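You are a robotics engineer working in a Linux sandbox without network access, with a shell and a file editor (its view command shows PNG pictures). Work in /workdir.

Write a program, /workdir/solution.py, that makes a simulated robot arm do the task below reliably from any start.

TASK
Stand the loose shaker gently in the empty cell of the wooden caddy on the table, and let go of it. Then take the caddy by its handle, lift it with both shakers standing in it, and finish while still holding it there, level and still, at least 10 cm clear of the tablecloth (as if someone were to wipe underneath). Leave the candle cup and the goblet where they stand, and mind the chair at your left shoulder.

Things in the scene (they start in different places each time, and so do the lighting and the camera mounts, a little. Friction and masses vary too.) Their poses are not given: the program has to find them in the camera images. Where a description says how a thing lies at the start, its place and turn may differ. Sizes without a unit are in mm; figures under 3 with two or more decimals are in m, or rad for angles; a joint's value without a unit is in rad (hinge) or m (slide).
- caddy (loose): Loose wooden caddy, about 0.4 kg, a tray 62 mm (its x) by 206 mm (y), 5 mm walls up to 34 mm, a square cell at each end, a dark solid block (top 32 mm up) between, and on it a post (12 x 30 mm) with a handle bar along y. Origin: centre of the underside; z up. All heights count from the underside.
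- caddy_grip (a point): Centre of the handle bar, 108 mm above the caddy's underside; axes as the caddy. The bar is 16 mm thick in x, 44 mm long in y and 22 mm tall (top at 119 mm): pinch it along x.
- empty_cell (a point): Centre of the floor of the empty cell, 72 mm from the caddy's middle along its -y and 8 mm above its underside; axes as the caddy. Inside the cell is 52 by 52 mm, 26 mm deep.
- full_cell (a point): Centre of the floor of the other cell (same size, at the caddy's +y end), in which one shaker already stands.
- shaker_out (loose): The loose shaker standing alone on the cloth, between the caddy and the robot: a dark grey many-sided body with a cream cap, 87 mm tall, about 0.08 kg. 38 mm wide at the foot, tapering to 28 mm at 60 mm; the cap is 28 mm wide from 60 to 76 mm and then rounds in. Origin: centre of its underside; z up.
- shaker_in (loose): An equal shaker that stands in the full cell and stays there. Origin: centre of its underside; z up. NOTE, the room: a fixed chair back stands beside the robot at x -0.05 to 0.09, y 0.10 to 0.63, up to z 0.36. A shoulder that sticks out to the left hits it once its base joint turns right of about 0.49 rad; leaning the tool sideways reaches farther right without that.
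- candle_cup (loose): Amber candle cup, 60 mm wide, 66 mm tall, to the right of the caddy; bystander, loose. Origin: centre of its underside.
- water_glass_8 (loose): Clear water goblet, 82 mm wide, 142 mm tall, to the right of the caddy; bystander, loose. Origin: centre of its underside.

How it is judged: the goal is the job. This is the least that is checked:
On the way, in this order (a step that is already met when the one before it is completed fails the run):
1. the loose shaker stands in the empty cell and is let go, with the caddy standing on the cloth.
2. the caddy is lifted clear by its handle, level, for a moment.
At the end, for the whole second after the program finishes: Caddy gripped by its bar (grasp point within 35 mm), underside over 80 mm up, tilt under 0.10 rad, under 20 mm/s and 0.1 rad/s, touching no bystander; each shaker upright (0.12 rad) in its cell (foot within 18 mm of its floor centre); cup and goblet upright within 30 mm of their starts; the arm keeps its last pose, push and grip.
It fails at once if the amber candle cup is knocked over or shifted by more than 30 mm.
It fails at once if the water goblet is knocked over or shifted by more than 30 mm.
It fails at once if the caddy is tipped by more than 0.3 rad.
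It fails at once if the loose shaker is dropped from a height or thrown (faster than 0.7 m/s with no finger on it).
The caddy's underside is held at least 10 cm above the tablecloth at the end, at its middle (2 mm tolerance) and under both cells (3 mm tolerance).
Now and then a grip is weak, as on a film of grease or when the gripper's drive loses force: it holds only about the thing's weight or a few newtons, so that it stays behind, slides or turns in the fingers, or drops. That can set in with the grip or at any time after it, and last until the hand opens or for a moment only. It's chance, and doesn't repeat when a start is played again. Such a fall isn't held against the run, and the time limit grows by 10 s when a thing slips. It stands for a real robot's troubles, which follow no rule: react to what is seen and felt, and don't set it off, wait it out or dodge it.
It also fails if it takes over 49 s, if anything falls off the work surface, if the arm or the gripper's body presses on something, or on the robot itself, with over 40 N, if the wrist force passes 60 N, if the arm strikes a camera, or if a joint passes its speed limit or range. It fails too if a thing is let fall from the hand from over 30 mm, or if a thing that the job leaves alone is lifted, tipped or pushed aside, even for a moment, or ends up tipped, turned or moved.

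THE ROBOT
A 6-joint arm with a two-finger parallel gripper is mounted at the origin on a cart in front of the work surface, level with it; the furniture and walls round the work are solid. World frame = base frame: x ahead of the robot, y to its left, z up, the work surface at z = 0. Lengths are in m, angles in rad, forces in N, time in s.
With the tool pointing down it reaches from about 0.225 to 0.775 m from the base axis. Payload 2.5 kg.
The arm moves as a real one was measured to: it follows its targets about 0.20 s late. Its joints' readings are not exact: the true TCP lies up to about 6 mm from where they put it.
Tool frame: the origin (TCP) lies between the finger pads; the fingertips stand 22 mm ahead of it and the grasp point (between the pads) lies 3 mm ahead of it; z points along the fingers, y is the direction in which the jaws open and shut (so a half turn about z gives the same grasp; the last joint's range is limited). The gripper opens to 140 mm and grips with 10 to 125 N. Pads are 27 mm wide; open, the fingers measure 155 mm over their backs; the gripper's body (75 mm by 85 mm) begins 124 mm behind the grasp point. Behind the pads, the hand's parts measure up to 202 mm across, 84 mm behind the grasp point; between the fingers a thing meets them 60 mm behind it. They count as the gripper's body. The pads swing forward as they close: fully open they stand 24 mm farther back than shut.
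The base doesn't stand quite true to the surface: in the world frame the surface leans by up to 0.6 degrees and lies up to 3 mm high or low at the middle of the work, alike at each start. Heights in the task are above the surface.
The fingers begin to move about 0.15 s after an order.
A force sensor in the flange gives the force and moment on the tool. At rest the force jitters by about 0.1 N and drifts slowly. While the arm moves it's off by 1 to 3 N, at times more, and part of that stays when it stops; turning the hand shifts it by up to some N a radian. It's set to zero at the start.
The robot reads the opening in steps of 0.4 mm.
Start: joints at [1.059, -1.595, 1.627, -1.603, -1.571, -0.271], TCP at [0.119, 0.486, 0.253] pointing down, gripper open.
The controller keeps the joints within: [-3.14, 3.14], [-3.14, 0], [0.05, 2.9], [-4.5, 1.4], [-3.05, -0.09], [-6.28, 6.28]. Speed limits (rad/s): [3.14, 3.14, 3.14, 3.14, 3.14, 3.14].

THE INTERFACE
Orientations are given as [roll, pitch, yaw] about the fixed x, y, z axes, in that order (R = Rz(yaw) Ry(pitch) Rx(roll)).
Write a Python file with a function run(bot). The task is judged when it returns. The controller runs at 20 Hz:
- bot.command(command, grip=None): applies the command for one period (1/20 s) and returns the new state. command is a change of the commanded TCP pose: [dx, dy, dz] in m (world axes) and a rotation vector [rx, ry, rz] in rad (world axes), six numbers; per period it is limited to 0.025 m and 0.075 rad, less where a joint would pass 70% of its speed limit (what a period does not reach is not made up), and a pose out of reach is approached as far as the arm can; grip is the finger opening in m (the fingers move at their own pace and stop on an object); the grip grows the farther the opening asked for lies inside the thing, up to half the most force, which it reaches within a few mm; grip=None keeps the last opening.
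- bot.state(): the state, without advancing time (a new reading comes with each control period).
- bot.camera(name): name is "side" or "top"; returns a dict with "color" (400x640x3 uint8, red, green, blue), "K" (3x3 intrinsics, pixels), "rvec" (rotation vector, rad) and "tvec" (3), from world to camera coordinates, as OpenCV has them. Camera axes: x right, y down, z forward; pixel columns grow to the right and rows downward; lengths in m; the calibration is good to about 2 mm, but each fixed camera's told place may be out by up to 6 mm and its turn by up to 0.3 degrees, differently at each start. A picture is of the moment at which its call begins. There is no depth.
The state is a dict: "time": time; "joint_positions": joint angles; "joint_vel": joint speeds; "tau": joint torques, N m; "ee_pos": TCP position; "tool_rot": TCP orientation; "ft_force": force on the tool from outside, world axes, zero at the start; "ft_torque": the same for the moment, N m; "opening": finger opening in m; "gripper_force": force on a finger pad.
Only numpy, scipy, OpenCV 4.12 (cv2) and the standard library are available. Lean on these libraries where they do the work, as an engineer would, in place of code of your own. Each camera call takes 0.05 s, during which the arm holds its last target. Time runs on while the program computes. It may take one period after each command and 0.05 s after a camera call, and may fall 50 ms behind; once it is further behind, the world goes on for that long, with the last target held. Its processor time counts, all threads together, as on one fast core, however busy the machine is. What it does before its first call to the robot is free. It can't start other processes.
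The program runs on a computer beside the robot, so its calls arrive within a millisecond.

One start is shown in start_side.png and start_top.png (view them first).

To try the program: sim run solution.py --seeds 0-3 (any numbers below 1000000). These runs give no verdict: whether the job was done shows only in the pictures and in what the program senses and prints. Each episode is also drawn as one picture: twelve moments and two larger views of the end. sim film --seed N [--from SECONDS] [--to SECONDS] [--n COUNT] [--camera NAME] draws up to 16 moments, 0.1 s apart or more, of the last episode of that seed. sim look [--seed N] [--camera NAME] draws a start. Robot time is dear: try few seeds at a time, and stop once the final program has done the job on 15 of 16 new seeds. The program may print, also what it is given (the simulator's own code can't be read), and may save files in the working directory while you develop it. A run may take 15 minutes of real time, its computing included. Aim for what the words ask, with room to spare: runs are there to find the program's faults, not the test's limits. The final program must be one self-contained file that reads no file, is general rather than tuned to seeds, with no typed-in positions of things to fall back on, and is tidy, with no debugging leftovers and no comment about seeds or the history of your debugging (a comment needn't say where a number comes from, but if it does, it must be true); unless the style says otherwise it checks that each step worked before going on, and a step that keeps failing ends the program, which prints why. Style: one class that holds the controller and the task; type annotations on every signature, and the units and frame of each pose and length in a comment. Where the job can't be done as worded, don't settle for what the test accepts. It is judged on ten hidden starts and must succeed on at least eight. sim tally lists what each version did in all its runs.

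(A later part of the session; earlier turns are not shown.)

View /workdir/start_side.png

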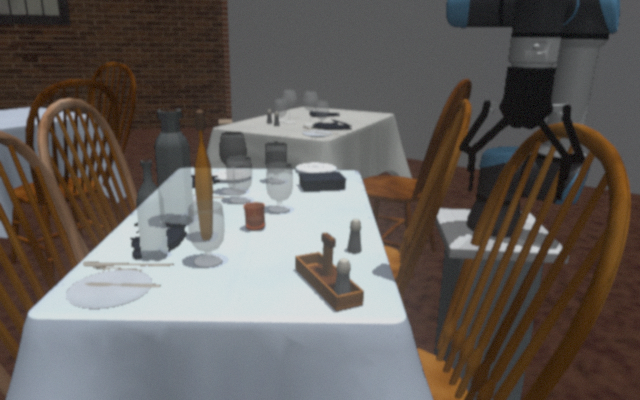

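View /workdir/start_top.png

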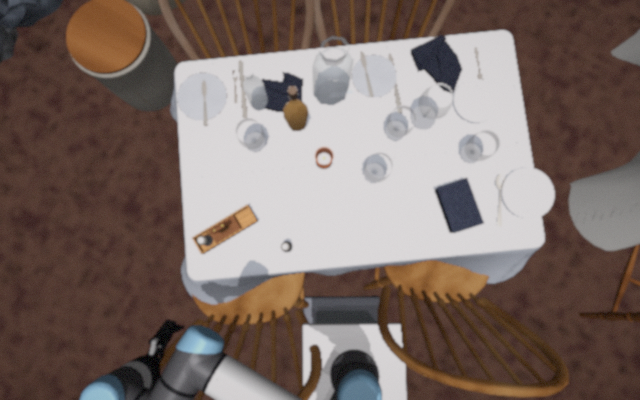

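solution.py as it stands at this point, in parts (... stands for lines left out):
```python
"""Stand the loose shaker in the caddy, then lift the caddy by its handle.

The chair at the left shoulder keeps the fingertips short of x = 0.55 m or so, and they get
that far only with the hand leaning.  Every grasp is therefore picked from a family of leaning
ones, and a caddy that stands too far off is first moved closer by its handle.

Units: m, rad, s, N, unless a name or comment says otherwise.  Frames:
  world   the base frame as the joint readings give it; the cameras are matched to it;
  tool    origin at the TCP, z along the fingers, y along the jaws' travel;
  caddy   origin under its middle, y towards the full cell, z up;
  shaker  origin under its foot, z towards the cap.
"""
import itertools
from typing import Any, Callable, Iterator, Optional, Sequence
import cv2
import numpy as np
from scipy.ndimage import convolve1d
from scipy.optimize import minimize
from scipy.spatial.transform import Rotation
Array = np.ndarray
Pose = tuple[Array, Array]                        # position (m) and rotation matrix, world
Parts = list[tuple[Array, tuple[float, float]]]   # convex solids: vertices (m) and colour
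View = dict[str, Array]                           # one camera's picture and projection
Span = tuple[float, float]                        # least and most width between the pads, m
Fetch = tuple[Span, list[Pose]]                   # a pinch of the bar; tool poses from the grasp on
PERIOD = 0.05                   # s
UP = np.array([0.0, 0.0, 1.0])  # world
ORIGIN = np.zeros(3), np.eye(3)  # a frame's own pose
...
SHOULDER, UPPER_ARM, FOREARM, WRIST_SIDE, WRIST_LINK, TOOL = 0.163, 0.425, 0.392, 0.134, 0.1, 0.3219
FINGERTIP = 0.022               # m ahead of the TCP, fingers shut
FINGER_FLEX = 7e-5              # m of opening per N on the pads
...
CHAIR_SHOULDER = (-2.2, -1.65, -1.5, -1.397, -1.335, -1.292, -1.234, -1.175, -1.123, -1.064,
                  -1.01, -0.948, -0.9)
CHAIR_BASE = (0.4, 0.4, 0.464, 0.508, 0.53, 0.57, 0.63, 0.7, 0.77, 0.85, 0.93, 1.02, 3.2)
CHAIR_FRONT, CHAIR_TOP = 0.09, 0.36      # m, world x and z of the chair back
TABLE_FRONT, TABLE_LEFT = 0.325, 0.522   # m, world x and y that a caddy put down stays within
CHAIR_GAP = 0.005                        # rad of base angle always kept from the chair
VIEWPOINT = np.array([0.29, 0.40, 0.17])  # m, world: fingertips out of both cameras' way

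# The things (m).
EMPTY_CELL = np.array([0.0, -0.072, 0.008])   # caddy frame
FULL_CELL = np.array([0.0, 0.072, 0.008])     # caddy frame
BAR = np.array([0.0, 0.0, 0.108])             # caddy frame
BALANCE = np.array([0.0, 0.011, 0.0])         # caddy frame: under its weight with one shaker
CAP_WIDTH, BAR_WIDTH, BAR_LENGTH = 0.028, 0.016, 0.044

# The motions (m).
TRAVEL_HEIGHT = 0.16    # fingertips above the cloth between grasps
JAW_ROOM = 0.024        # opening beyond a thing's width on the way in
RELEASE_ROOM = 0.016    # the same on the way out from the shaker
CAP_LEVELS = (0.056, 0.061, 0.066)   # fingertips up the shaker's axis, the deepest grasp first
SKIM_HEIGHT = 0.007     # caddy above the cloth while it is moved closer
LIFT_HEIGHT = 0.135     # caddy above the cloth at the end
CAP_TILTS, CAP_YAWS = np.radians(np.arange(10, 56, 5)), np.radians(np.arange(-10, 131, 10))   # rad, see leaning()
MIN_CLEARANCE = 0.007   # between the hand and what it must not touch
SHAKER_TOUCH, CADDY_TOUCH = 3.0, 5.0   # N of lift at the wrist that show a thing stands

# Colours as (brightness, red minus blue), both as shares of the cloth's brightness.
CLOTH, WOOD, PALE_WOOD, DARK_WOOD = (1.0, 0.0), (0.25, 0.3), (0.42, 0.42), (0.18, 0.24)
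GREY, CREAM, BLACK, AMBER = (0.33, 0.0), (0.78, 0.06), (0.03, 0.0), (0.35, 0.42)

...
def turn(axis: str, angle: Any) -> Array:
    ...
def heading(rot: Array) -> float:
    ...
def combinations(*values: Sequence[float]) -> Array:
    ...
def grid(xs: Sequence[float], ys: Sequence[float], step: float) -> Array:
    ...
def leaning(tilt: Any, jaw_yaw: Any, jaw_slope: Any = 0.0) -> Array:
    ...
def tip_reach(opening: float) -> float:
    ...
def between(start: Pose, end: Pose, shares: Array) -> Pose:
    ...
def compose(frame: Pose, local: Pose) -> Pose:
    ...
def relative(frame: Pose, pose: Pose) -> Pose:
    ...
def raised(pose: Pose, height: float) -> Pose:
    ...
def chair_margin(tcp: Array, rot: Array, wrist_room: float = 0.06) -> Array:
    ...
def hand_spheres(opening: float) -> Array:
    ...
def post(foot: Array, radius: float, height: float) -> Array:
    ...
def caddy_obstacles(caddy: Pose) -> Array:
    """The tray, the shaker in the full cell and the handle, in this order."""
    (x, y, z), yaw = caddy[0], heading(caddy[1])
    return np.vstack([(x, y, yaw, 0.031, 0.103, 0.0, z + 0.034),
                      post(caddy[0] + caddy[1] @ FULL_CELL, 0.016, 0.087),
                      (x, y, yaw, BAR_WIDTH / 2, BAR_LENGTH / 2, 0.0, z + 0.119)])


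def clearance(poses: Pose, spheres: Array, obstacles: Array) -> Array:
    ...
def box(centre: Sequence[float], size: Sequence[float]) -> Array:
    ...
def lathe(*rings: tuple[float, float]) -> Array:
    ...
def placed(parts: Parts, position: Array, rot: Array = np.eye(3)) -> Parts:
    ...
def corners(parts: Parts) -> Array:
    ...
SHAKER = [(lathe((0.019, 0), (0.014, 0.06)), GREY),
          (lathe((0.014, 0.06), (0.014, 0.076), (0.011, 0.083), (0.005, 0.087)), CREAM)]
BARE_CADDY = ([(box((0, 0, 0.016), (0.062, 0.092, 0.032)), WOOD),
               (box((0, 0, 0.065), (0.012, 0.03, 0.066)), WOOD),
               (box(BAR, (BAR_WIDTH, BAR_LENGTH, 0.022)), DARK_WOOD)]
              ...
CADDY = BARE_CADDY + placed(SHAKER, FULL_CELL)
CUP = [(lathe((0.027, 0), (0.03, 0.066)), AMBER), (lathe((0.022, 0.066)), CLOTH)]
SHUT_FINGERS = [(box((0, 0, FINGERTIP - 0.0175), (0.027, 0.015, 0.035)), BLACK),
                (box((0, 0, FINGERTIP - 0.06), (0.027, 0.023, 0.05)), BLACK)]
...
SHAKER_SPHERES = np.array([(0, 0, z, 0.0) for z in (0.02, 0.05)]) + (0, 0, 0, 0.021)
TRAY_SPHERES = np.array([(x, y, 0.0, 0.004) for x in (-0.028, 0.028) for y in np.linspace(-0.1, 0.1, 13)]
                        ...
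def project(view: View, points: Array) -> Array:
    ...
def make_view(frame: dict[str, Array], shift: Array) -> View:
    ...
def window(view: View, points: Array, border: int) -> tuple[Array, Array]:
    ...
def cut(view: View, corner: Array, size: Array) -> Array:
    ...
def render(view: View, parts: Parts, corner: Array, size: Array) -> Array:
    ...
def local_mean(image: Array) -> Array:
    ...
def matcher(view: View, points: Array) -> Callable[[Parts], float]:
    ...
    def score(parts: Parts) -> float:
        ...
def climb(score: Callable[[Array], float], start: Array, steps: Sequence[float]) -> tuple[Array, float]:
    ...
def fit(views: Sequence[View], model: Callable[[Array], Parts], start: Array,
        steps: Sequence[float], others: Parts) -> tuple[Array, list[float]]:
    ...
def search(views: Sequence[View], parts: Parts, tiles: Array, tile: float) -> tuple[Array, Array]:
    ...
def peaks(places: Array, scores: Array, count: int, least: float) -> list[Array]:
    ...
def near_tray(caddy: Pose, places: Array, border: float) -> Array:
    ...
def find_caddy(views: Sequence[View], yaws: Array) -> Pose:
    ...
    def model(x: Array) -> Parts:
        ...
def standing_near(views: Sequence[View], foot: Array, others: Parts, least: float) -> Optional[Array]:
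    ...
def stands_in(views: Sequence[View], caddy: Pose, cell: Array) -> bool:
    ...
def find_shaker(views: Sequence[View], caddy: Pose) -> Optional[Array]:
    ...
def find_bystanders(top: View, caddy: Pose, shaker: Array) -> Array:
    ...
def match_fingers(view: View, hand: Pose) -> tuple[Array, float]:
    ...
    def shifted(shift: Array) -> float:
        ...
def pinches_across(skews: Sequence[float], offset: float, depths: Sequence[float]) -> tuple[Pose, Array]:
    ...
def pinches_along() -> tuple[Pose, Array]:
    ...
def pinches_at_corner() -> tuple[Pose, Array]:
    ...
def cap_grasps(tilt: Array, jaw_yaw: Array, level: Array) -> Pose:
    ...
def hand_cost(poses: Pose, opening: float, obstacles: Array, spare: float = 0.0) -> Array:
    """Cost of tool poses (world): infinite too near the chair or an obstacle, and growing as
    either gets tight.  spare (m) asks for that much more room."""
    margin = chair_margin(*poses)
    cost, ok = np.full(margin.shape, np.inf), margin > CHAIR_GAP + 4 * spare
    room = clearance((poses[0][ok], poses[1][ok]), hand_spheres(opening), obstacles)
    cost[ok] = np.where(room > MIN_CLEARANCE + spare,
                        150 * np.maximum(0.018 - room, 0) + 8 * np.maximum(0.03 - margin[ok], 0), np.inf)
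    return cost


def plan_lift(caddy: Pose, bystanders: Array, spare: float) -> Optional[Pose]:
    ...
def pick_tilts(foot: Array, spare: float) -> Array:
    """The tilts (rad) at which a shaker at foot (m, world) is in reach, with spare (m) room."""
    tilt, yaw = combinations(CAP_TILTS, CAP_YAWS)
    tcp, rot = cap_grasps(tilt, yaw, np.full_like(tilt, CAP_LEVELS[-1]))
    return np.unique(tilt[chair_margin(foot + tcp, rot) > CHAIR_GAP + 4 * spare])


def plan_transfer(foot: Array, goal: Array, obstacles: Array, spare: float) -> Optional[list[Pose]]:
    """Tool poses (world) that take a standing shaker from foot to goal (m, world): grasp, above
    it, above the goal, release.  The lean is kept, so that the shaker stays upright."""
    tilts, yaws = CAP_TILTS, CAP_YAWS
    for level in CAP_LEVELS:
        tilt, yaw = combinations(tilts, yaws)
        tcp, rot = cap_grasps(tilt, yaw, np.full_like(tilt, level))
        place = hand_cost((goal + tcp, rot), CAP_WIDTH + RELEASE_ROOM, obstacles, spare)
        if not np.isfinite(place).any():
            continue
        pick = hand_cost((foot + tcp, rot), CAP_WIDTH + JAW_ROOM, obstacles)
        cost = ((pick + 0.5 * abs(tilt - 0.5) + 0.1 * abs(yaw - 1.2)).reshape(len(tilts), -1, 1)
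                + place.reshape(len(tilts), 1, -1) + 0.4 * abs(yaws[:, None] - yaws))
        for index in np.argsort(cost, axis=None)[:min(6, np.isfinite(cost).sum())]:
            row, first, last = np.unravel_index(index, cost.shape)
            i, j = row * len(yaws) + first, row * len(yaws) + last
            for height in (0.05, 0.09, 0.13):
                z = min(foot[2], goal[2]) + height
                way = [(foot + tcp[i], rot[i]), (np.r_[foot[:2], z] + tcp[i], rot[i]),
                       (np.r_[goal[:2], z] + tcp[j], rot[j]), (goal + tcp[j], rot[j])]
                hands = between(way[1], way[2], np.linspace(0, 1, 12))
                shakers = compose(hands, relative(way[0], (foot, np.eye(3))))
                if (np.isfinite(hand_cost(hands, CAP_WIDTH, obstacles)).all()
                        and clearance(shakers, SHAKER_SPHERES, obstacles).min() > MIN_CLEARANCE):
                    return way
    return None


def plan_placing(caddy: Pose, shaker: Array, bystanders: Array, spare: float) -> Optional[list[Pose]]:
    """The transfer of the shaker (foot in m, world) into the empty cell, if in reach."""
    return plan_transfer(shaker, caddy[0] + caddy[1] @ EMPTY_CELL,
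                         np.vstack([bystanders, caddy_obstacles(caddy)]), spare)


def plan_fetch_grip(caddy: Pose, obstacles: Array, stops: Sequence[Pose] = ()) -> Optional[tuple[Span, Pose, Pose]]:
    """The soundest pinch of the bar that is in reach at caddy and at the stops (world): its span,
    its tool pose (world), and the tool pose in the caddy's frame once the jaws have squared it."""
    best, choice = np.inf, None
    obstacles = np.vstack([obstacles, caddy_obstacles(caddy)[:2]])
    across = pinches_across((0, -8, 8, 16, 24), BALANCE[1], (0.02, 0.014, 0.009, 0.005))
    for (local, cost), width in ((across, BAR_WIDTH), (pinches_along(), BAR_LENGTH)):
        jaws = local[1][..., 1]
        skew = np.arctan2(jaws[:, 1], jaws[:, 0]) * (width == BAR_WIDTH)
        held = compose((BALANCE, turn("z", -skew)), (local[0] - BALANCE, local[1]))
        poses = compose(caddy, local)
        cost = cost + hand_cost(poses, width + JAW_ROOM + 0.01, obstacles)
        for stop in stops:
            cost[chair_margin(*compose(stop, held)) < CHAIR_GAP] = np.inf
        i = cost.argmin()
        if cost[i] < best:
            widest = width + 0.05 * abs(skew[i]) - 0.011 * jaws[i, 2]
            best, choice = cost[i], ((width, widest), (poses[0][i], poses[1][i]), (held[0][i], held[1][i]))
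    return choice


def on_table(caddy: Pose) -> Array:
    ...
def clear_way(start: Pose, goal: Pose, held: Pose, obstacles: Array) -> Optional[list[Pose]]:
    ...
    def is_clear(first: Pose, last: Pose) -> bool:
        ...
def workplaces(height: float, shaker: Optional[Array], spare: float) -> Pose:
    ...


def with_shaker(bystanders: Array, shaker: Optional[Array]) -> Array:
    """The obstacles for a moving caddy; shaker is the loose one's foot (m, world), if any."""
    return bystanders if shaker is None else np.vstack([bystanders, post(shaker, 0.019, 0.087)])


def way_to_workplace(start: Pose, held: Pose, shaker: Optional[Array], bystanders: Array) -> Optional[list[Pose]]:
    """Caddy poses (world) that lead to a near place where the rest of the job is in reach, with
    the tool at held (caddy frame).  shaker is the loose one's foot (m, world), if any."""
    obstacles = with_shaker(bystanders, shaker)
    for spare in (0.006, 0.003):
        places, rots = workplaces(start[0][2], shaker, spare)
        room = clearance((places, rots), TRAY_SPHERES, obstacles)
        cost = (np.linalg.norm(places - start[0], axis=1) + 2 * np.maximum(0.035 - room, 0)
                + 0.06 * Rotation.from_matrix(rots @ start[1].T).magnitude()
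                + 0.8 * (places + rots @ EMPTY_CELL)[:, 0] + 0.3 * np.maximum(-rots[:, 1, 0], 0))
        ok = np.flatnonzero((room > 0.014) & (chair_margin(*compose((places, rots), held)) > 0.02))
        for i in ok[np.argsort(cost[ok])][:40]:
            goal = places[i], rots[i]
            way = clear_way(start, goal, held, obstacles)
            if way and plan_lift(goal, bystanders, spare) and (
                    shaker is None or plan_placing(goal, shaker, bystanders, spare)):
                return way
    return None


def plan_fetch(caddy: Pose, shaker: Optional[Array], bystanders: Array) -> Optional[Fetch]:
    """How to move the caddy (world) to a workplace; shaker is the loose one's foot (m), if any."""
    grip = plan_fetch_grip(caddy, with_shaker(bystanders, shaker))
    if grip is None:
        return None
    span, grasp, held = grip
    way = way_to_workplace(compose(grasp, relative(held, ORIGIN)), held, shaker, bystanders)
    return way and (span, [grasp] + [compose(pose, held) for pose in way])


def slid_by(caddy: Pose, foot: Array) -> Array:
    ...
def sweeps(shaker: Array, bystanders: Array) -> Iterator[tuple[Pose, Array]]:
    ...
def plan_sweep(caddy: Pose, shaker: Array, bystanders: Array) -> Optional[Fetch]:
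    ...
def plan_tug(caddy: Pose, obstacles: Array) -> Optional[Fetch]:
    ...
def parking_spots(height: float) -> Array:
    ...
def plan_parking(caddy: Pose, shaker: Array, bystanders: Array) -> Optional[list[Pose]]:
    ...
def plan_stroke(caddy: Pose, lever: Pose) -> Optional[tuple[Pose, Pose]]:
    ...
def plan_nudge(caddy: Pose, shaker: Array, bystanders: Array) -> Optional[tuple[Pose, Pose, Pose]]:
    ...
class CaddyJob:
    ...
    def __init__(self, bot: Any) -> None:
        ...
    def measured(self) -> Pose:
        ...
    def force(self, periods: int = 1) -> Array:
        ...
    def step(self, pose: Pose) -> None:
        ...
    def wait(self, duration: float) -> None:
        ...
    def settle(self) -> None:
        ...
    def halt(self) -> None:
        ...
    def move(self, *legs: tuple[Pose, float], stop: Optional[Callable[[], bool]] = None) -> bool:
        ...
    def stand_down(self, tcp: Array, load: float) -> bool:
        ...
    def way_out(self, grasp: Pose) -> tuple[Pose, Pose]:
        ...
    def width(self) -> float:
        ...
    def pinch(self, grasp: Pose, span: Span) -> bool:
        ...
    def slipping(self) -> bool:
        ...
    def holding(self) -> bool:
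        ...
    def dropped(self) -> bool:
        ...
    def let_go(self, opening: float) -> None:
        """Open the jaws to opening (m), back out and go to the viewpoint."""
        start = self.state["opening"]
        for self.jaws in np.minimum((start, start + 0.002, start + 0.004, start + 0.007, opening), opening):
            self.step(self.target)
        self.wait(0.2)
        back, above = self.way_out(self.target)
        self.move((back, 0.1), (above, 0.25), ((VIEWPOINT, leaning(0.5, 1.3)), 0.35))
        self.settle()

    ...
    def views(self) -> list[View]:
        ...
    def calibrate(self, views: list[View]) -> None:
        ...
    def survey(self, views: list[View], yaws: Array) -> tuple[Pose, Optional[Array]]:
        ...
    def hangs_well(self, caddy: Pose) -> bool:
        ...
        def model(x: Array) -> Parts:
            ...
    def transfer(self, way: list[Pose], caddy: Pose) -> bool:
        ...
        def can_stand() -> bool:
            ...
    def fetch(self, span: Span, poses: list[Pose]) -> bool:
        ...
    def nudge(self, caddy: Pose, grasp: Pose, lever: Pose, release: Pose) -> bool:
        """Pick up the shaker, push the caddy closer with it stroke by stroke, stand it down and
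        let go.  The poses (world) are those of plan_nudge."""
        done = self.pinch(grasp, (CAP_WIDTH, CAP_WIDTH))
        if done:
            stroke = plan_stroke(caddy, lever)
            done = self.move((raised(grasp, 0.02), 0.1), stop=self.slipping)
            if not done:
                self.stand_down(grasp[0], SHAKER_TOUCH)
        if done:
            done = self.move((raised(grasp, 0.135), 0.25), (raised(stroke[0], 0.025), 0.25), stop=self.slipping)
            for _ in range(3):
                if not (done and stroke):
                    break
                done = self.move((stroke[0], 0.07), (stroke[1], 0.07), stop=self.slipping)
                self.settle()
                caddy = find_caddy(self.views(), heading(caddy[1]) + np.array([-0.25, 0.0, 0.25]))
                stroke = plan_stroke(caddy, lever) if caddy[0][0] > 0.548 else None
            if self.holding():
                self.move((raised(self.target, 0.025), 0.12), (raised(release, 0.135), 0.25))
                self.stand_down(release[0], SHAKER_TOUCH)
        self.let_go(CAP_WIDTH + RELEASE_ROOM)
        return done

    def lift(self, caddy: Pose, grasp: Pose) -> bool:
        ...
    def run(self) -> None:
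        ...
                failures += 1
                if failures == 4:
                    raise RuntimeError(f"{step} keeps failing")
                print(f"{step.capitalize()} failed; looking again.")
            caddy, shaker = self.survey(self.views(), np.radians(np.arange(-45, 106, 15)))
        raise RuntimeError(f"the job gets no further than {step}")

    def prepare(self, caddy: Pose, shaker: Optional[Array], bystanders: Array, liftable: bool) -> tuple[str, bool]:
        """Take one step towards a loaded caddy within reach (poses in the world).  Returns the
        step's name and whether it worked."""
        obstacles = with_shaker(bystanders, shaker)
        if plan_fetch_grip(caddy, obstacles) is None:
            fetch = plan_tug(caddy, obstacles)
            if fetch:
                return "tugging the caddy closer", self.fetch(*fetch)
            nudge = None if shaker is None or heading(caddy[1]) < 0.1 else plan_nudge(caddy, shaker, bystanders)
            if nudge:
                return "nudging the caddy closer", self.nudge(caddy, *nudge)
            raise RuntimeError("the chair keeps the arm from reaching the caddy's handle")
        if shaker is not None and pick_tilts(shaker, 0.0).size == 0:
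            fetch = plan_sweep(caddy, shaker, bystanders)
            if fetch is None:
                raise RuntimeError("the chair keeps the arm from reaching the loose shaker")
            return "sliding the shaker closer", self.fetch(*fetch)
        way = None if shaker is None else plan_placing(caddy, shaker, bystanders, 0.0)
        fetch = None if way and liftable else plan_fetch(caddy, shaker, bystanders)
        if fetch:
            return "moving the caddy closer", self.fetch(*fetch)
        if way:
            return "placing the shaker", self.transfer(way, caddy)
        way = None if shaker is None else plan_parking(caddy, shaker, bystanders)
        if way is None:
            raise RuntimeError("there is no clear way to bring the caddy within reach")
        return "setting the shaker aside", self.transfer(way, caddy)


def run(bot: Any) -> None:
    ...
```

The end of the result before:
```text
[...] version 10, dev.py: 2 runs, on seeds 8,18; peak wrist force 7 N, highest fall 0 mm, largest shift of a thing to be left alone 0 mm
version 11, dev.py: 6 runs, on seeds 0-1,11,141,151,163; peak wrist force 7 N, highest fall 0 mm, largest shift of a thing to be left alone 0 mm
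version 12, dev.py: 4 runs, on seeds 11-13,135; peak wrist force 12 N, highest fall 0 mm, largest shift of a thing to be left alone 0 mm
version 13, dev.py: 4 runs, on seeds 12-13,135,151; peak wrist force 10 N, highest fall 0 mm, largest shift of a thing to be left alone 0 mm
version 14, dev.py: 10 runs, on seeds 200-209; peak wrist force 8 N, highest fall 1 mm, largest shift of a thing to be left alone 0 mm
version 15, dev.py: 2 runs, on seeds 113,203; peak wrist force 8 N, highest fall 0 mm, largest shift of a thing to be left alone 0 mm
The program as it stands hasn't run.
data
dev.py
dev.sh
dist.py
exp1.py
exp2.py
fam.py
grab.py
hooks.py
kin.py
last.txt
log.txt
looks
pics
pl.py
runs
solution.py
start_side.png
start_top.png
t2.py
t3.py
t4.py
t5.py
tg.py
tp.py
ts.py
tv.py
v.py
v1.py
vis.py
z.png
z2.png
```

```bash
cd /workdir && cat -n solution.py | sed -n '695,832p'; cat last.txt; cat t4.py
```

View /workdir/start_top.png

View /workdir/start_side.png

```text
   695	def plan_stroke(caddy: Pose, lever: Pose) -> Optional[tuple[Pose, Pose]]:
   696	    """First and last tool pose (world) of a stroke with which the held shaker pushes the end of
   697	    the bar, so that the caddy (world) slides lengthwise, through its balance point.  lever is
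   698	    the tool's rotation and its position (m) from the shaker's axis at the height of the bar."""
   699	    for aside in (0.006, 0.003, 0.0, -0.003, -0.006, -0.009):
   700	        direction = caddy[1] @ turn("z", aside / 0.033 - 0.02)[:, 1]
   701	        touch = caddy[0] + caddy[1] @ (aside, -0.041, 0.119) + lever[0]
   702	        start = touch - 0.006 * direction, lever[1]
   703	        if chair_margin(*start) > CHAIR_GAP:
   704	            length = min(0.07, (caddy[0][0] - 0.538) / max(-direction[0], 0.1), 0.435 - caddy[0][1])
   705	            return (start, (touch + length * direction, lever[1])) if length > 0.01 else None
   706	    return None
   707	
   708	
   709	def plan_nudge(caddy: Pose, shaker: Array, bystanders: Array) -> Optional[tuple[Pose, Pose, Pose]]:
   710	    """How to nudge a caddy (world) that the fingers don't reach with the loose shaker (foot in m,
   711	    world): its grasp (world), the lever for plan_stroke, and where to stand it down (world)."""
   712	    obstacles = np.vstack([bystanders, caddy_obstacles(caddy)])
   713	    tilts, yaws = combinations(np.radians(np.arange(35, 61, 5)), CAP_YAWS)
   714	    for level, tilt in itertools.product(CAP_LEVELS, CAP_TILTS[2:]):
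   715	        tcp, rot = cap_grasps(np.full_like(CAP_YAWS, tilt), CAP_YAWS, np.full_like(CAP_YAWS, level))
   716	        spots = np.vstack([parking_spots(shaker[2]), shaker])
   717	        costs = [hand_cost((spot + tcp, rot), CAP_WIDTH + JAW_ROOM, obstacles) + abs(CAP_YAWS - 1.1) for spot in spots]
   718	        free = clearance((spots, np.eye(3)), SHAKER_SPHERES, obstacles) > 0.01
   719	        if not np.isfinite(costs[-1]).any():
   720	            continue
   721	        k = next((k for k, cost in enumerate(costs) if free[k] and np.isfinite(cost).any()), -1)
   722	        i, j = costs[-1].argmin(), costs[k].argmin()
   723	        swing = np.maximum(tilts - tilt, 0.0)
   724	        overlap = (0.011 - 0.016 * np.sin(swing)) / np.cos(swing)
   725	        rots = leaning(tilt + swing, yaws)
   726	        levers = (level - overlap)[:, None] * -leaning(swing, yaws)[..., 2] - tip_reach(CAP_WIDTH) * rots[..., 2]
   727	        behind_bar = caddy[0] + caddy[1] @ (0.0, -0.048, 0.119)
   728	        best = chair_margin(behind_bar + levers, rots).argmax()
   729	        lever = levers[best], rots[best]
   730	        if (plan_stroke(caddy, lever) and (level == CAP_LEVELS[-1] or chair_margin(behind_bar + lever[0], lever[1]) > 0.01)
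   731	                and clearance((behind_bar - 0.02 * UP, np.eye(3)), SHAKER_SPHERES, bystanders) > 0.01):
   732	            return (shaker + tcp[i], rot[i]), lever, (spots[k] + tcp[j], rot[j])
   733	    return None
   734	
   735	
   736	# ---------------------------------------------------------------------------- the robot
   737	
   738	class CaddyJob:
   739	    """The arm's controller and the task."""
   740	
   741	    def __init__(self, bot: Any) -> None:
   742	        self.bot = bot
   743	        self.state: dict[str, Any] = bot.state()
   744	        self.target: Pose = self.measured()            # the commanded TCP pose, world
   745	        self.jaws: float = self.state["opening"]       # the commanded opening, m
   746	        self.forces: list[Array] = [np.zeros(3)]       # wrist force of each period, N, world
   747	        self.gripped = 0.0                             # width of the thing when gripped, m
   748	        self.unloaded = 0.0                            # upward wrist force before that, N
   749	        self.shifts = [np.zeros(2), np.zeros(2)]       # pixels, side and top camera
   750	        self.cloth = 0.0                               # z of the cloth, m, world
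   751	
   752	    # ---- control
   753	
   754	    def measured(self) -> Pose:
   755	        """The TCP pose (world) by the joint readings."""
   756	        return np.array(self.state["ee_pos"]), Rotation.from_euler("xyz", self.state["tool_rot"]).as_matrix()
   757	
   758	    def force(self, periods: int = 1) -> Array:
   759	        """Mean wrist force (N, world) of the last periods."""
   760	        return np.mean(self.forces[-periods:], axis=0)
   761	
   762	    def step(self, pose: Pose) -> None:
   763	        """Command a TCP pose (world) for one period."""
   764	        spin = Rotation.from_matrix(pose[1] @ self.target[1].T).as_rotvec()
   765	        self.state = self.bot.command(np.r_[pose[0] - self.target[0], spin], grip=self.jaws)
   766	        self.target = pose
   767	        self.forces.append(np.array(self.state["ft_force"]))
   768	
   769	    def wait(self, duration: float) -> None:
   770	        """Hold still for duration (s)."""
   771	        for _ in range(round(duration / PERIOD)):
   772	            self.step(self.target)
   773	
   774	    def settle(self) -> None:
   775	        """Wait for the arm to come to rest at its target."""
   776	        for periods in range(16):
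   777	            before = self.measured()[0]
   778	            self.step(self.target)
   779	            if periods >= 3 and np.linalg.norm(self.measured()[0] - before) < 0.00015:
   780	                break
   781	        if np.linalg.norm(self.measured()[0] - self.target[0]) > 0.005:
   782	            raise RuntimeError("the arm does not reach its target")
   783	
   784	    def halt(self) -> None:
   785	        """Take the target back to where the arm is."""
   786	        here = self.measured()
   787	        count = 1 + int(np.linalg.norm(here[0] - self.target[0]) / 0.02
   788	                        + Rotation.from_matrix(here[1] @ self.target[1].T).magnitude() / 0.06)
   789	        for pose in zip(*between(self.target, here, np.arange(1, count + 1) / count)):
   790	            self.step(pose)
   791	
   792	    def move(self, *legs: tuple[Pose, float], stop: Optional[Callable[[], bool]] = None) -> bool:
   793	        """Move through legs of (TCP pose in the world, speed in m/s) with rounded corners,
   794	        giving way to the chair.  Halts and returns False as soon as stop() is true."""
   795	        start = last = self.target
   796	        samples = [np.r_[start[0], np.zeros(3)][None]]
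   797	        for pose, speed in legs:
   798	            angle = Rotation.from_matrix(pose[1] @ last[1].T).magnitude()
   799	            duration = max(np.linalg.norm(pose[0] - last[0]) / speed, angle / min(1.1, 9 * speed), PERIOD)
   800	            places, rots = between(last, pose, np.linspace(0, 1, int(np.ceil(duration / PERIOD)) + 1)[1:])
   801	            samples.append(np.c_[places, Rotation.from_matrix(rots @ start[1].T).as_rotvec()])
   802	            last = pose
   803	        path = convolve1d(np.pad(np.vstack(samples), ((1, 2), (0, 0)), mode="edge"),
   804	                          np.array([1, 2, 3, 2, 1]) / 9, axis=0, mode="nearest")
   805	        places, rots = path[:, :3], Rotation.from_rotvec(path[:, 3:]).as_matrix() @ start[1]
   806	        for _ in range(100):
   807	            tight = chair_margin(places, rots, 0.0) < 0.6 * CHAIR_GAP
   808	            if not tight.any():
   809	                break
   810	            places[tight, 0] -= 0.001
   811	        else:
   812	            raise RuntimeError("the arm has no way past the chair")
   813	        for pose in zip(places, rots):
   814	            self.step(pose)
   815	            if stop is not None and stop():
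   816	                self.halt()
   817	                return False
   818	        return True
   819	
   820	    def stand_down(self, tcp: Array, load: float) -> bool:
   821	        """Sink towards the TCP position (m, world) at which the held thing should stand, until
   822	        the wrist is pushed up by load (N).  Returns False if it catches well above there."""
   823	        self.settle()
   824	        free, goal = self.force(3)[2], (tcp, self.target[1])
   825	        legs = [(raised(goal, height), speed) for height, speed in ((0.045, 0.12), (0.006, 0.035))
   826	                if self.target[0][2] > tcp[2] + height]
   827	        if not legs or self.move(*legs, stop=lambda: self.force()[2] - free > load + 1.0):
   828	            self.move((raised(goal, -0.004), 0.008), stop=lambda: self.force()[2] - free > load)
   829	        return bool(self.target[0][2] - tcp[2] < 0.018)
   830	
   831	    def way_out(self, grasp: Pose) -> tuple[Pose, Pose]:
   832	        """Tool poses (world) backed off from a grasp along the fingers, and above that."""
seed 203: ran (44.64 s, 1.04 s of it while the program computed)
  peaks (forces smoothed over 0.04 s; joint_speed as a share of its limit): {'wrist_N': 8.49, 'joint_speed': 0.46}
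  printed:
    2.20 calibrate ([array([4.7065, 1.8752]), array([-3.3128,  1.4777])], array([0.4581, 0.416 , 0.1775]))
        fit [0.3924 0.2453] [398. 258.]
    2.20 survey (array([0.59  , 0.2908, 0.0044]), 0.603, array([0.3924, 0.2453, 0.0044]))
    file runs/r11380794.pkl
    5.57 pinch (True, array([28., 28.]), 'got 27.5 62N', 'z', array([ 0.3 , -0.17, -0.94]), 'F', array([ 0.8, -1. ,  4.3]))
        tracked [0.5457 0.3393 0.0049] 0.55
    14.96 stand_down (True, 'dz -0.5')
        fit [0.3773 0.1904] [546. 246.]
    17.46 survey (array([0.5451, 0.3394, 0.0041]), 0.55, array([0.3773, 0.1904, 0.0041]))
    21.40 pinch (True, array([16., 37.]), 'got 17.8 61N', 'z', array([ 0.56, -0.39, -0.73]), 'F', array([1.9, 0.3, 2.6]))
    25.35 stand_down (True, 'dz 1.0')
        fit [0.3771 0.19  ] [497. 246.]
    27.60 survey (array([0.4312, 0.3413, 0.0027]), 0.926, array([0.3771, 0.19  , 0.0027]))
    30.93 pinch (True, array([28., 28.]), 'got 27.8 62N', 'z', array([ 0.32, -0.27, -0.91]), 'F', array([ 1.1, -0.3,  4.1]))
    35.28 stand_down (True, 'dz 3.8')
        fit [0.4875 0.2984] [470. 297.]
        fit [0.3704 0.3872] [499. 238.]
    37.78 survey (array([0.4311, 0.3416, 0.0026]), 0.928, None)
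    40.84 pinch (True, array([16., 16.]), 'got 18.6 61N', 'z', array([ 0.21, -0.16, -0.97]), 'F', array([ 1.8, -0.1,  2.9]))
        fit [0.0001 0.0185] [2701.]
        fit [0.0001 0.0064] [2664.]
    43.19 hangs_well (True, np.float64(7.55))
    Done: the caddy is held up with both shakers in it.
    43.34 end
seed 113: stopped at 49.00 s: out of time (49.0 s, 1.22 s of it while the program computed)
  peaks (forces smoothed over 0.04 s; joint_speed as a share of its limit): {'wrist_N': 8.05, 'joint_speed': 0.5}
  printed:
    2.20 calibrate ([array([-3.3099,  0.2878]), array([-1.5189, -1.016 ])], array([0.4281, 0.366 , 0.1775]))
        fit [0.3817 0.325 ] [720. 276.]
    2.20 survey (array([0.5996, 0.2899, 0.002 ]), 0.33, array([0.3817, 0.325 , 0.002 ]))
    file runs/r10351604.pkl
    5.28 pinch (True, array([28., 28.]), 'got 27.8 62N', 'z', array([ 0.3 , -0.17, -0.94]), 'F', array([-4.5, -0.6,  4.4]))
    6.12 stand_down (True, 'dz 0.1')
    Nudging the caddy closer failed; looking again.
        fit [0.3818 0.3254] [713. 280.]
    8.38 survey (array([0.5995, 0.2899, 0.0022]), 0.332, array([0.3818, 0.3254, 0.0022]))
    11.38 pinch (True, array([28., 28.]), 'got 27.8 62N', 'z', array([ 0.3 , -0.17, -0.94]), 'F', array([-4.2, -0. ,  3.7]))
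        tracked [0.574  0.3539 0.0028] 0.264
        tracked [0.5476 0.4169 0.0031] 0.192
    23.19 stand_down (True, 'dz -1.7')
        fit [0.3755 0.1911] [644. 264.]
    25.79 survey (array([0.5472, 0.4172, 0.0023]), 0.185, array([0.3755, 0.1911, 0.0023]))
    28.93 pinch (True, array([44., 44.]), 'got 45.0 63N', 'z', array([ 0.58,  0.11, -0.81]), 'F', array([-6.6, -1.2,  2.4]))
    33.38 stand_down (True, 'dz -1.2')
        fit [0.3756 0.1912] [630. 264.]
    35.63 survey (array([0.415 , 0.4038, 0.0019]), 0.255, array([0.3756, 0.1912, 0.0019]))
    39.13 pinch (True, array([28., 28.]), 'got 27.8 62N', 'z', array([ 0.17, -0.3 , -0.94]), 'F', array([-2.9,  0.1,  4.2]))
    43.48 stand_down (True, 'dz 3.6')
        fit [0.4317 0.3329] [348. 254.]
        fit [0.3953 0.479 ] [535. 278.]
    46.28 survey (array([0.4152, 0.4039, 0.0029]), 0.258, None)
    48.97 end
seed 113 drawn, picture: /workdir/pics/film_59_113.png
seed 203 drawn, picture: /workdir/pics/film_59_203.png
2 run
from solution import *
import pickle,time
np.set_printoptions(precision=3,suppress=True)
S=[x for x in pickle.load(open('data/scenes.pkl','rb')) if x[1][0][0]>.57]
by=S[-1][3][:1]
for s,c,y,sh in((202,(0.6096, 0.276,0),.463,(0.4054, 0.2606,0)),(203,(0.59,0.2908,0),.603,(0.3924, 0.2453,0)),(205,(0.6212, 0.2706,0),-.133,(0.5183, 0.307,0))): S.append((s,(np.array(c),turn('z',y)),np.array(sh),by))
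for s,c,sh,by in S:
    e=np.array([0,-.004*(s<200),.003]);c=(c[0]+e,c[1]);t=time.time(); r=plan_nudge(c,sh+e,by); print(s,c[0],round(heading(c[1]),2),sh,'%.2fs'%(time.time()-t),end=' ')
    if r is None: print('none');continue
    g,l,p=r; print('pick',g[1][:,2],g[0][2].round(3),'tool',l[1][:,2],'park',p[0][:2],end=' -> ')
    for k in range(3):
        st=plan_stroke(c,l)
        if st is None or c[0][0]<.548: break
        d=st[1][0]-st[0][0]; c=(c[0]+d*(1-.007/np.linalg.norm(d)),c[1]); print(c[0][:2],end='')
    print()
```

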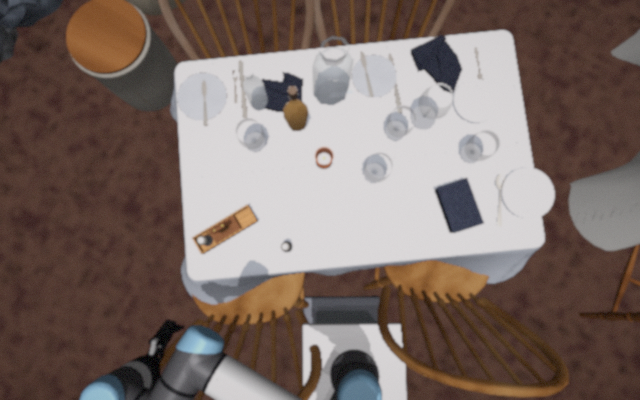

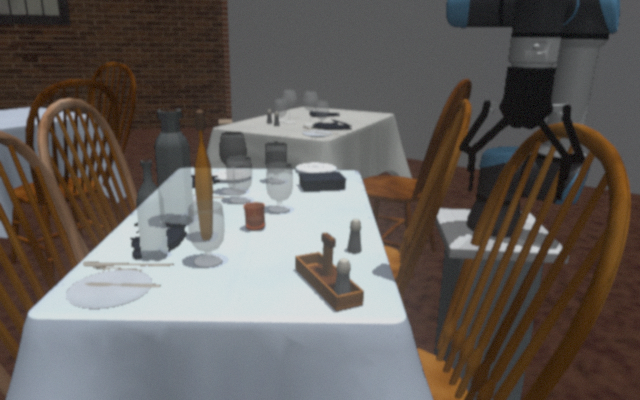

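```bash
cd /workdir && cp solution.py v2.py && python3 - <<'P'
s=open('solution.py').read()
def rep(a,b):
    global s
    assert s.count(a)==1,(s.count(a),a)
    s=s.replace(a,b)
rep('''The chair at the left shoulder keeps the fingertips short of x = 0.55 m or so, and they get
that far only with the hand leaning.  Every grasp is therefore picked from a family of leaning
ones, and a caddy that stands too far off is first moved closer by its handle.
''','''The chair at the left shoulder keeps the fingertips short of x = 0.56 m or so, and they get
that far only with the hand leaning.  Every grasp is therefore picked from a family of leaning
ones, and what stands too far off is first brought closer, by these steps as needed:
  fetch   carry the caddy by its handle, just above the cloth, to a place within reach;
  tug     pull a caddy that is too far off for a sound pinch by the corner of its handle;
  nudge   push a caddy that the fingers don't reach at all with the held shaker;
  sweep   slide a shaker that is out of reach closer with the side of the carried caddy;
  park    set the shaker aside if it stands in the caddy's way.
The scene is measured afresh after every step.
''')
rep('''CAP_TILTS, CAP_YAWS = np.radians(np.arange(10, 56, 5)), np.radians(np.arange(-10, 131, 10))   # rad, see leaning()
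''','''CAP_TILTS = np.radians(np.arange(10, 56, 5))     # rad: leans of the hand on the cap, see leaning()
CAP_YAWS = np.radians(np.arange(-10, 131, 10))   # rad: headings of the jaws on the cap, world
''')
rep('''def plan_fetch_grip(caddy: Pose, obstacles: Array, stops: Sequence[Pose] = ()) -> Optional[tuple[Span, Pose, Pose]]:
''','''def plan_fetch_grip(caddy: Pose, obstacles: Array,
                    stops: Sequence[Pose] = ()) -> Optional[tuple[Span, Pose, Pose]]:
''')
rep('''def way_to_workplace(start: Pose, held: Pose, shaker: Optional[Array], bystanders: Array) -> Optional[list[Pose]]:
''','''def way_to_workplace(start: Pose, held: Pose, shaker: Optional[Array],
                     bystanders: Array) -> Optional[list[Pose]]:
''')
rep('''    return way and (span, [grasp] + [compose(pose, held) for pose in way])
''','''    return None if way is None else (span, [grasp] + [compose(pose, held) for pose in way])
''')
rep('''    tilts, yaws = CAP_TILTS, CAP_YAWS
    for level in CAP_LEVELS:
        tilt, yaw = combinations(tilts, yaws)
''','''    tilt, yaw = combinations(CAP_TILTS, CAP_YAWS)
    count = len(CAP_YAWS)
    for level in CAP_LEVELS:
''')
rep('''.reshape(len(tilts), -1, 1)
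                + place.reshape(len(tilts), 1, -1) + 0.4 * abs(yaws[:, None] - yaws))''','''.reshape(-1, count, 1)
                + place.reshape(-1, 1, count) + 0.4 * abs(CAP_YAWS[:, None] - CAP_YAWS))''')
rep("i, j = row * len(yaws) + first, row * len(yaws) + last","i, j = row * count + first, row * count + last")
rep('''        costs = [hand_cost((spot + tcp, rot), CAP_WIDTH + JAW_ROOM, obstacles) + abs(CAP_YAWS - 1.1) for spot in spots]
        free = clearance((spots, np.eye(3)), SHAKER_SPHERES, obstacles) > 0.01
        if not np.isfinite(costs[-1]).any():
            continue
        k = next((k for k, cost in enumerate(costs) if free[k] and np.isfinite(cost).any()), -1)
        i, j = costs[-1].argmin(), costs[k].argmin()
        swing = np.maximum(tilts - tilt, 0.0)
        overlap = (0.011 - 0.016 * np.sin(swing)) / np.cos(swing)
        rots = leaning(tilt + swing, yaws)
        levers = (level - overlap)[:, None] * -leaning(swing, yaws)[..., 2] - tip_reach(CAP_WIDTH) * rots[..., 2]
        behind_bar = caddy[0] + caddy[1] @ (0.0, -0.048, 0.119)
        best = chair_margin(behind_bar + levers, rots).argmax()
        lever = levers[best], rots[best]
        if (plan_stroke(caddy, lever) and (level == CAP_LEVELS[-1] or chair_margin(behind_bar + lever[0], lever[1]) > 0.01)
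                and clearance((behind_bar - 0.02 * UP, np.eye(3)), SHAKER_SPHERES, bystanders) > 0.01):
            return (shaker + tcp[i], rot[i]), lever, (spots[k] + tcp[j], rot[j])
    return None
''','''        costs = hand_cost((spots[:, None] + tcp, rot), CAP_WIDTH + JAW_ROOM, obstacles) + abs(CAP_YAWS - 1.1)
        if np.isfinite(costs[-1]).any():
            spot = np.isfinite(costs).any(1).argmax()
            i, j = costs[-1].argmin(), costs[spot].argmin()
            return (shaker + tcp[i], rot[i]), lever, (spots[spot] + tcp[j], rot[j])
    return None
''')
rep('''    obstacles = np.vstack([bystanders, caddy_obstacles(caddy)])
    tilts, yaws = combinations(np.radians(np.arange(35, 61, 5)), CAP_YAWS)
    for level, tilt in itertools.product(CAP_LEVELS, CAP_TILTS[2:]):
        tcp, rot = cap_grasps(np.full_like(CAP_YAWS, tilt), CAP_YAWS, np.full_like(CAP_YAWS, level))
        spots = np.vstack([parking_spots(shaker[2]), shaker])
''','''    behind_bar = caddy[0] + caddy[1] @ (0.0, -0.048, BAR_TOP)
    cramped = clearance((behind_bar - 0.02 * UP, np.eye(3)), SHAKER_SPHERES, bystanders) < 0.01
    if cramped or heading(caddy[1]) < 0.1:   # sliding lengthwise must bring the caddy closer
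        return None
    obstacles, spots = np.vstack([bystanders, caddy_obstacles(caddy)]), parking_spots(shaker[2])
    spots = np.vstack([spots[clearance((spots, np.eye(3)), SHAKER_SPHERES, obstacles) > 0.01], shaker])
    for level, tilt in itertools.product(CAP_LEVELS, CAP_TILTS[2:]):
        lever = longest_lever(behind_bar, tilt, level)
        tight = level < CAP_LEVELS[-1] and chair_margin(behind_bar + lever[0], lever[1]) < 0.01
        if tight or plan_stroke(caddy, lever) is None:
            continue
        tcp, rot = cap_grasps(np.full_like(CAP_YAWS, tilt), CAP_YAWS, np.full_like(CAP_YAWS, level))
''')
rep('''def plan_nudge(caddy''','''def longest_lever(point: Array, tilt: float, level: float) -> Pose:
    """The lever for plan_stroke that leaves most room at the chair when the held shaker's foot
    reaches point (m, world).  It is gripped at tilt (rad) and level (m), as in cap_grasps."""
    tilts, yaws = combinations(np.radians(np.arange(35, 61, 5)), CAP_YAWS)
    swing = np.maximum(tilts - tilt, 0.0)
    below_bar = (0.011 - 0.016 * np.sin(swing)) / np.cos(swing)
    rots, to_foot = leaning(tilt + swing, yaws), leaning(swing, yaws)[..., 2]
    offsets = (below_bar - level)[:, None] * to_foot - tip_reach(CAP_WIDTH) * rots[..., 2]
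    best = chair_margin(point + offsets, rots).argmax()
    return offsets[best], rots[best]


def plan_nudge(caddy''')
rep('''    room = clearance((poses[0][ok], poses[1][ok]), hand_spheres(opening), obstacles)
''','''    rots = np.broadcast_to(poses[1], margin.shape + (3, 3))
    room = clearance((poses[0][ok], rots[ok]), hand_spheres(opening), obstacles)
''')
rep("(aside, -0.041, 0.119)","(aside, -0.041, BAR_TOP)")
rep("0.0, z + 0.119)])","0.0, z + BAR_TOP)])")
rep("CAP_WIDTH, BAR_WIDTH, BAR_LENGTH = 0.028, 0.016, 0.044\n","BAR_TOP = 0.119                               # caddy frame, z\nCAP_WIDTH, BAR_WIDTH, BAR_LENGTH = 0.028, 0.016, 0.044\n")
rep("nudge = None if shaker is None or heading(caddy[1]) < 0.1 else plan_nudge","nudge = None if shaker is None else plan_nudge")
rep('''((VIEWPOINT, leaning(0.5, 1.3)), 0.35))
        self.settle()
''','''((VIEWPOINT, leaning(0.5, 1.3)), 0.35))
        self.wait(0.1)
''')
rep("(stroke[0], 0.07), (stroke[1], 0.07)","(stroke[0], 0.08), (stroke[1], 0.08)")
rep('''self.move((raised(self.target, 0.025), 0.12), (raised(release, 0.135), 0.25))
''','''self.move((raised(self.target, 0.025), 0.12), (raised(release, 0.135), 0.3),
                          (raised(release, 0.022), 0.25))
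''')
rep('''    def prepare(self, caddy: Pose, shaker: Optional[Array], bystanders: Array, liftable: bool) -> tuple[str, bool]:
''','''    def prepare(self, caddy: Pose, shaker: Optional[Array], bystanders: Array,
                liftable: bool) -> tuple[str, bool]:
''')
open('solution.py','w').write(s)
P
awk 'length>110{print FILENAME": "FNR": "length}' solution.py; python3 t4.py; sed 's/from solution/from v2/' t4.py > t4o.py; echo; python3 t4o.py
```

```text
solution.py: 384: 111
solution.py: 668: 111
solution.py: 969: 111
solution.py: 1009: 112
solution.py: 1028: 111
2 [0.598 0.286 0.003] 0.21 [0.489 0.194 0.   ] 0.06s pick [ 0.492 -0.413 -0.766] 0.086 tool [ 0.709 -0.41  -0.574] park [0.366 0.201] -> [0.591 0.354][0.566 0.418][0.56  0.433]
5 [0.631 0.28  0.003] 0.48 [0.471 0.256 0.   ] 0.04s none
13 [0.574 0.377 0.003] 0.53 [0.545 0.209 0.   ] 0.10s none
111 [0.573 0.236 0.003] 0.66 [0.496 0.184 0.   ] 0.05s none
113 [0.599 0.292 0.003] 0.33 [0.384 0.332 0.   ] 0.02s pick [ 0.296 -0.171 -0.94 ] 0.084 tool [ 0.709 -0.41  -0.574] park [0.37  0.196] -> [0.572 0.356][0.54  0.417]
114 [0.578 0.294 0.003] 0.46 [0.424 0.116 0.   ] 0.07s pick [ 0.413 -0.492 -0.766] 0.086 tool [ 0.709 -0.41  -0.574] park [0.366 0.201] -> [0.539 0.349]
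128 [0.617 0.282 0.003] 0.29 [0.38 0.24 0.  ] 0.03s pick [ 0.296 -0.171 -0.94 ] 0.089 tool [ 0.709 -0.41  -0.574] park [0.37  0.196] -> [0.617 0.351][0.611 0.42 ]
133 [0.6   0.312 0.003] 0.53 [0.464 0.208 0.   ] 0.04s pick [ 0.497 -0.287 -0.819] 0.087 tool [ 0.77  -0.28  -0.574] park [0.367 0.199] -> [0.584 0.379][0.549 0.421][0.541 0.431]
169 [0.613 0.356 0.003] 0.47 [0.392 0.3   0.   ] 0.02s pick [ 0.296 -0.171 -0.94 ] 0.089 tool [ 0.72  -0.262 -0.643] park [0.37  0.196] -> [0.582 0.419][0.573 0.431]
202 [0.61  0.276 0.003] 0.46 [0.405 0.261 0.   ] 0.03s pick [ 0.296 -0.171 -0.94 ] 0.089 tool [ 0.709 -0.41  -0.574] park [0.37  0.196] -> [0.598 0.344][0.558 0.4  ][0.539 0.426]
203 [0.59  0.291 0.003] 0.6 [0.392 0.245 0.   ] 0.02s pick [ 0.296 -0.171 -0.94 ] 0.084 tool [ 0.77  -0.28  -0.574] park [0.37  0.196] -> [0.547 0.345]
205 [0.621 0.271 0.003] -0.13 [0.518 0.307 0.   ] 0.00s none

2 [0.598 0.286 0.003] 0.21 [0.489 0.194 0.   ] 0.28s pick [ 0.492 -0.413 -0.766] 0.086 tool [ 0.709 -0.41  -0.574] park [0.366 0.201] -> [0.591 0.354][0.566 0.418][0.56  0.433]
5 [0.631 0.28  0.003] 0.48 [0.471 0.256 0.   ] 0.32s none
13 [0.574 0.377 0.003] 0.53 [0.545 0.209 0.   ] 0.31s none
111 [0.573 0.236 0.003] 0.66 [0.496 0.184 0.   ] 0.35s none
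113 [0.599 0.292 0.003] 0.33 [0.384 0.332 0.   ] 0.16s pick [ 0.296 -0.171 -0.94 ] 0.084 tool [ 0.709 -0.41  -0.574] park [0.37  0.196] -> [0.572 0.356][0.54  0.417]
114 [0.578 0.294 0.003] 0.46 [0.424 0.116 0.   ] 0.32s pick [ 0.413 -0.492 -0.766] 0.086 tool [ 0.709 -0.41  -0.574] park [0.366 0.201] -> [0.539 0.349]
128 [0.617 0.282 0.003] 0.29 [0.38 0.24 0.  ] 0.25s pick [ 0.296 -0.171 -0.94 ] 0.089 tool [ 0.709 -0.41  -0.574] park [0.37  0.196] -> [0.617 0.351][0.611 0.42 ]
133 [0.6   0.312 0.003] 0.53 [0.464 0.208 0.   ] 0.28s pick [ 0.497 -0.287 -0.819] 0.087 tool [ 0.77  -0.28  -0.574] park [0.367 0.199] -> [0.584 0.379][0.549 0.421][0.541 0.431]
169 [0.613 0.356 0.003] 0.47 [0.392 0.3   0.   ] 0.27s pick [ 0.296 -0.171 -0.94 ] 0.089 tool [ 0.72  -0.262 -0.643] park [0.37  0.196] -> [0.582 0.419][0.573 0.431]
202 [0.61  0.276 0.003] 0.46 [0.405 0.261 0.   ] 0.26s pick [ 0.296 -0.171 -0.94 ] 0.089 tool [ 0.709 -0.41  -0.574] park [0.37  0.196] -> [0.598 0.344][0.558 0.4  ][0.539 0.426]
203 [0.59  0.291 0.003] 0.6 [0.392 0.245 0.   ] 0.13s pick [ 0.296 -0.171 -0.94 ] 0.084 tool [ 0.77  -0.28  -0.574] park [0.37  0.196] -> [0.547 0.345]
205 [0.621 0.271 0.003] -0.13 [0.518 0.307 0.   ] 0.25s pick [ 0.433 -0.25  -0.866] 0.088 tool [ 0.709 -0.41  -0.574] park [0.367 0.197] -> [0.638 0.338]
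```

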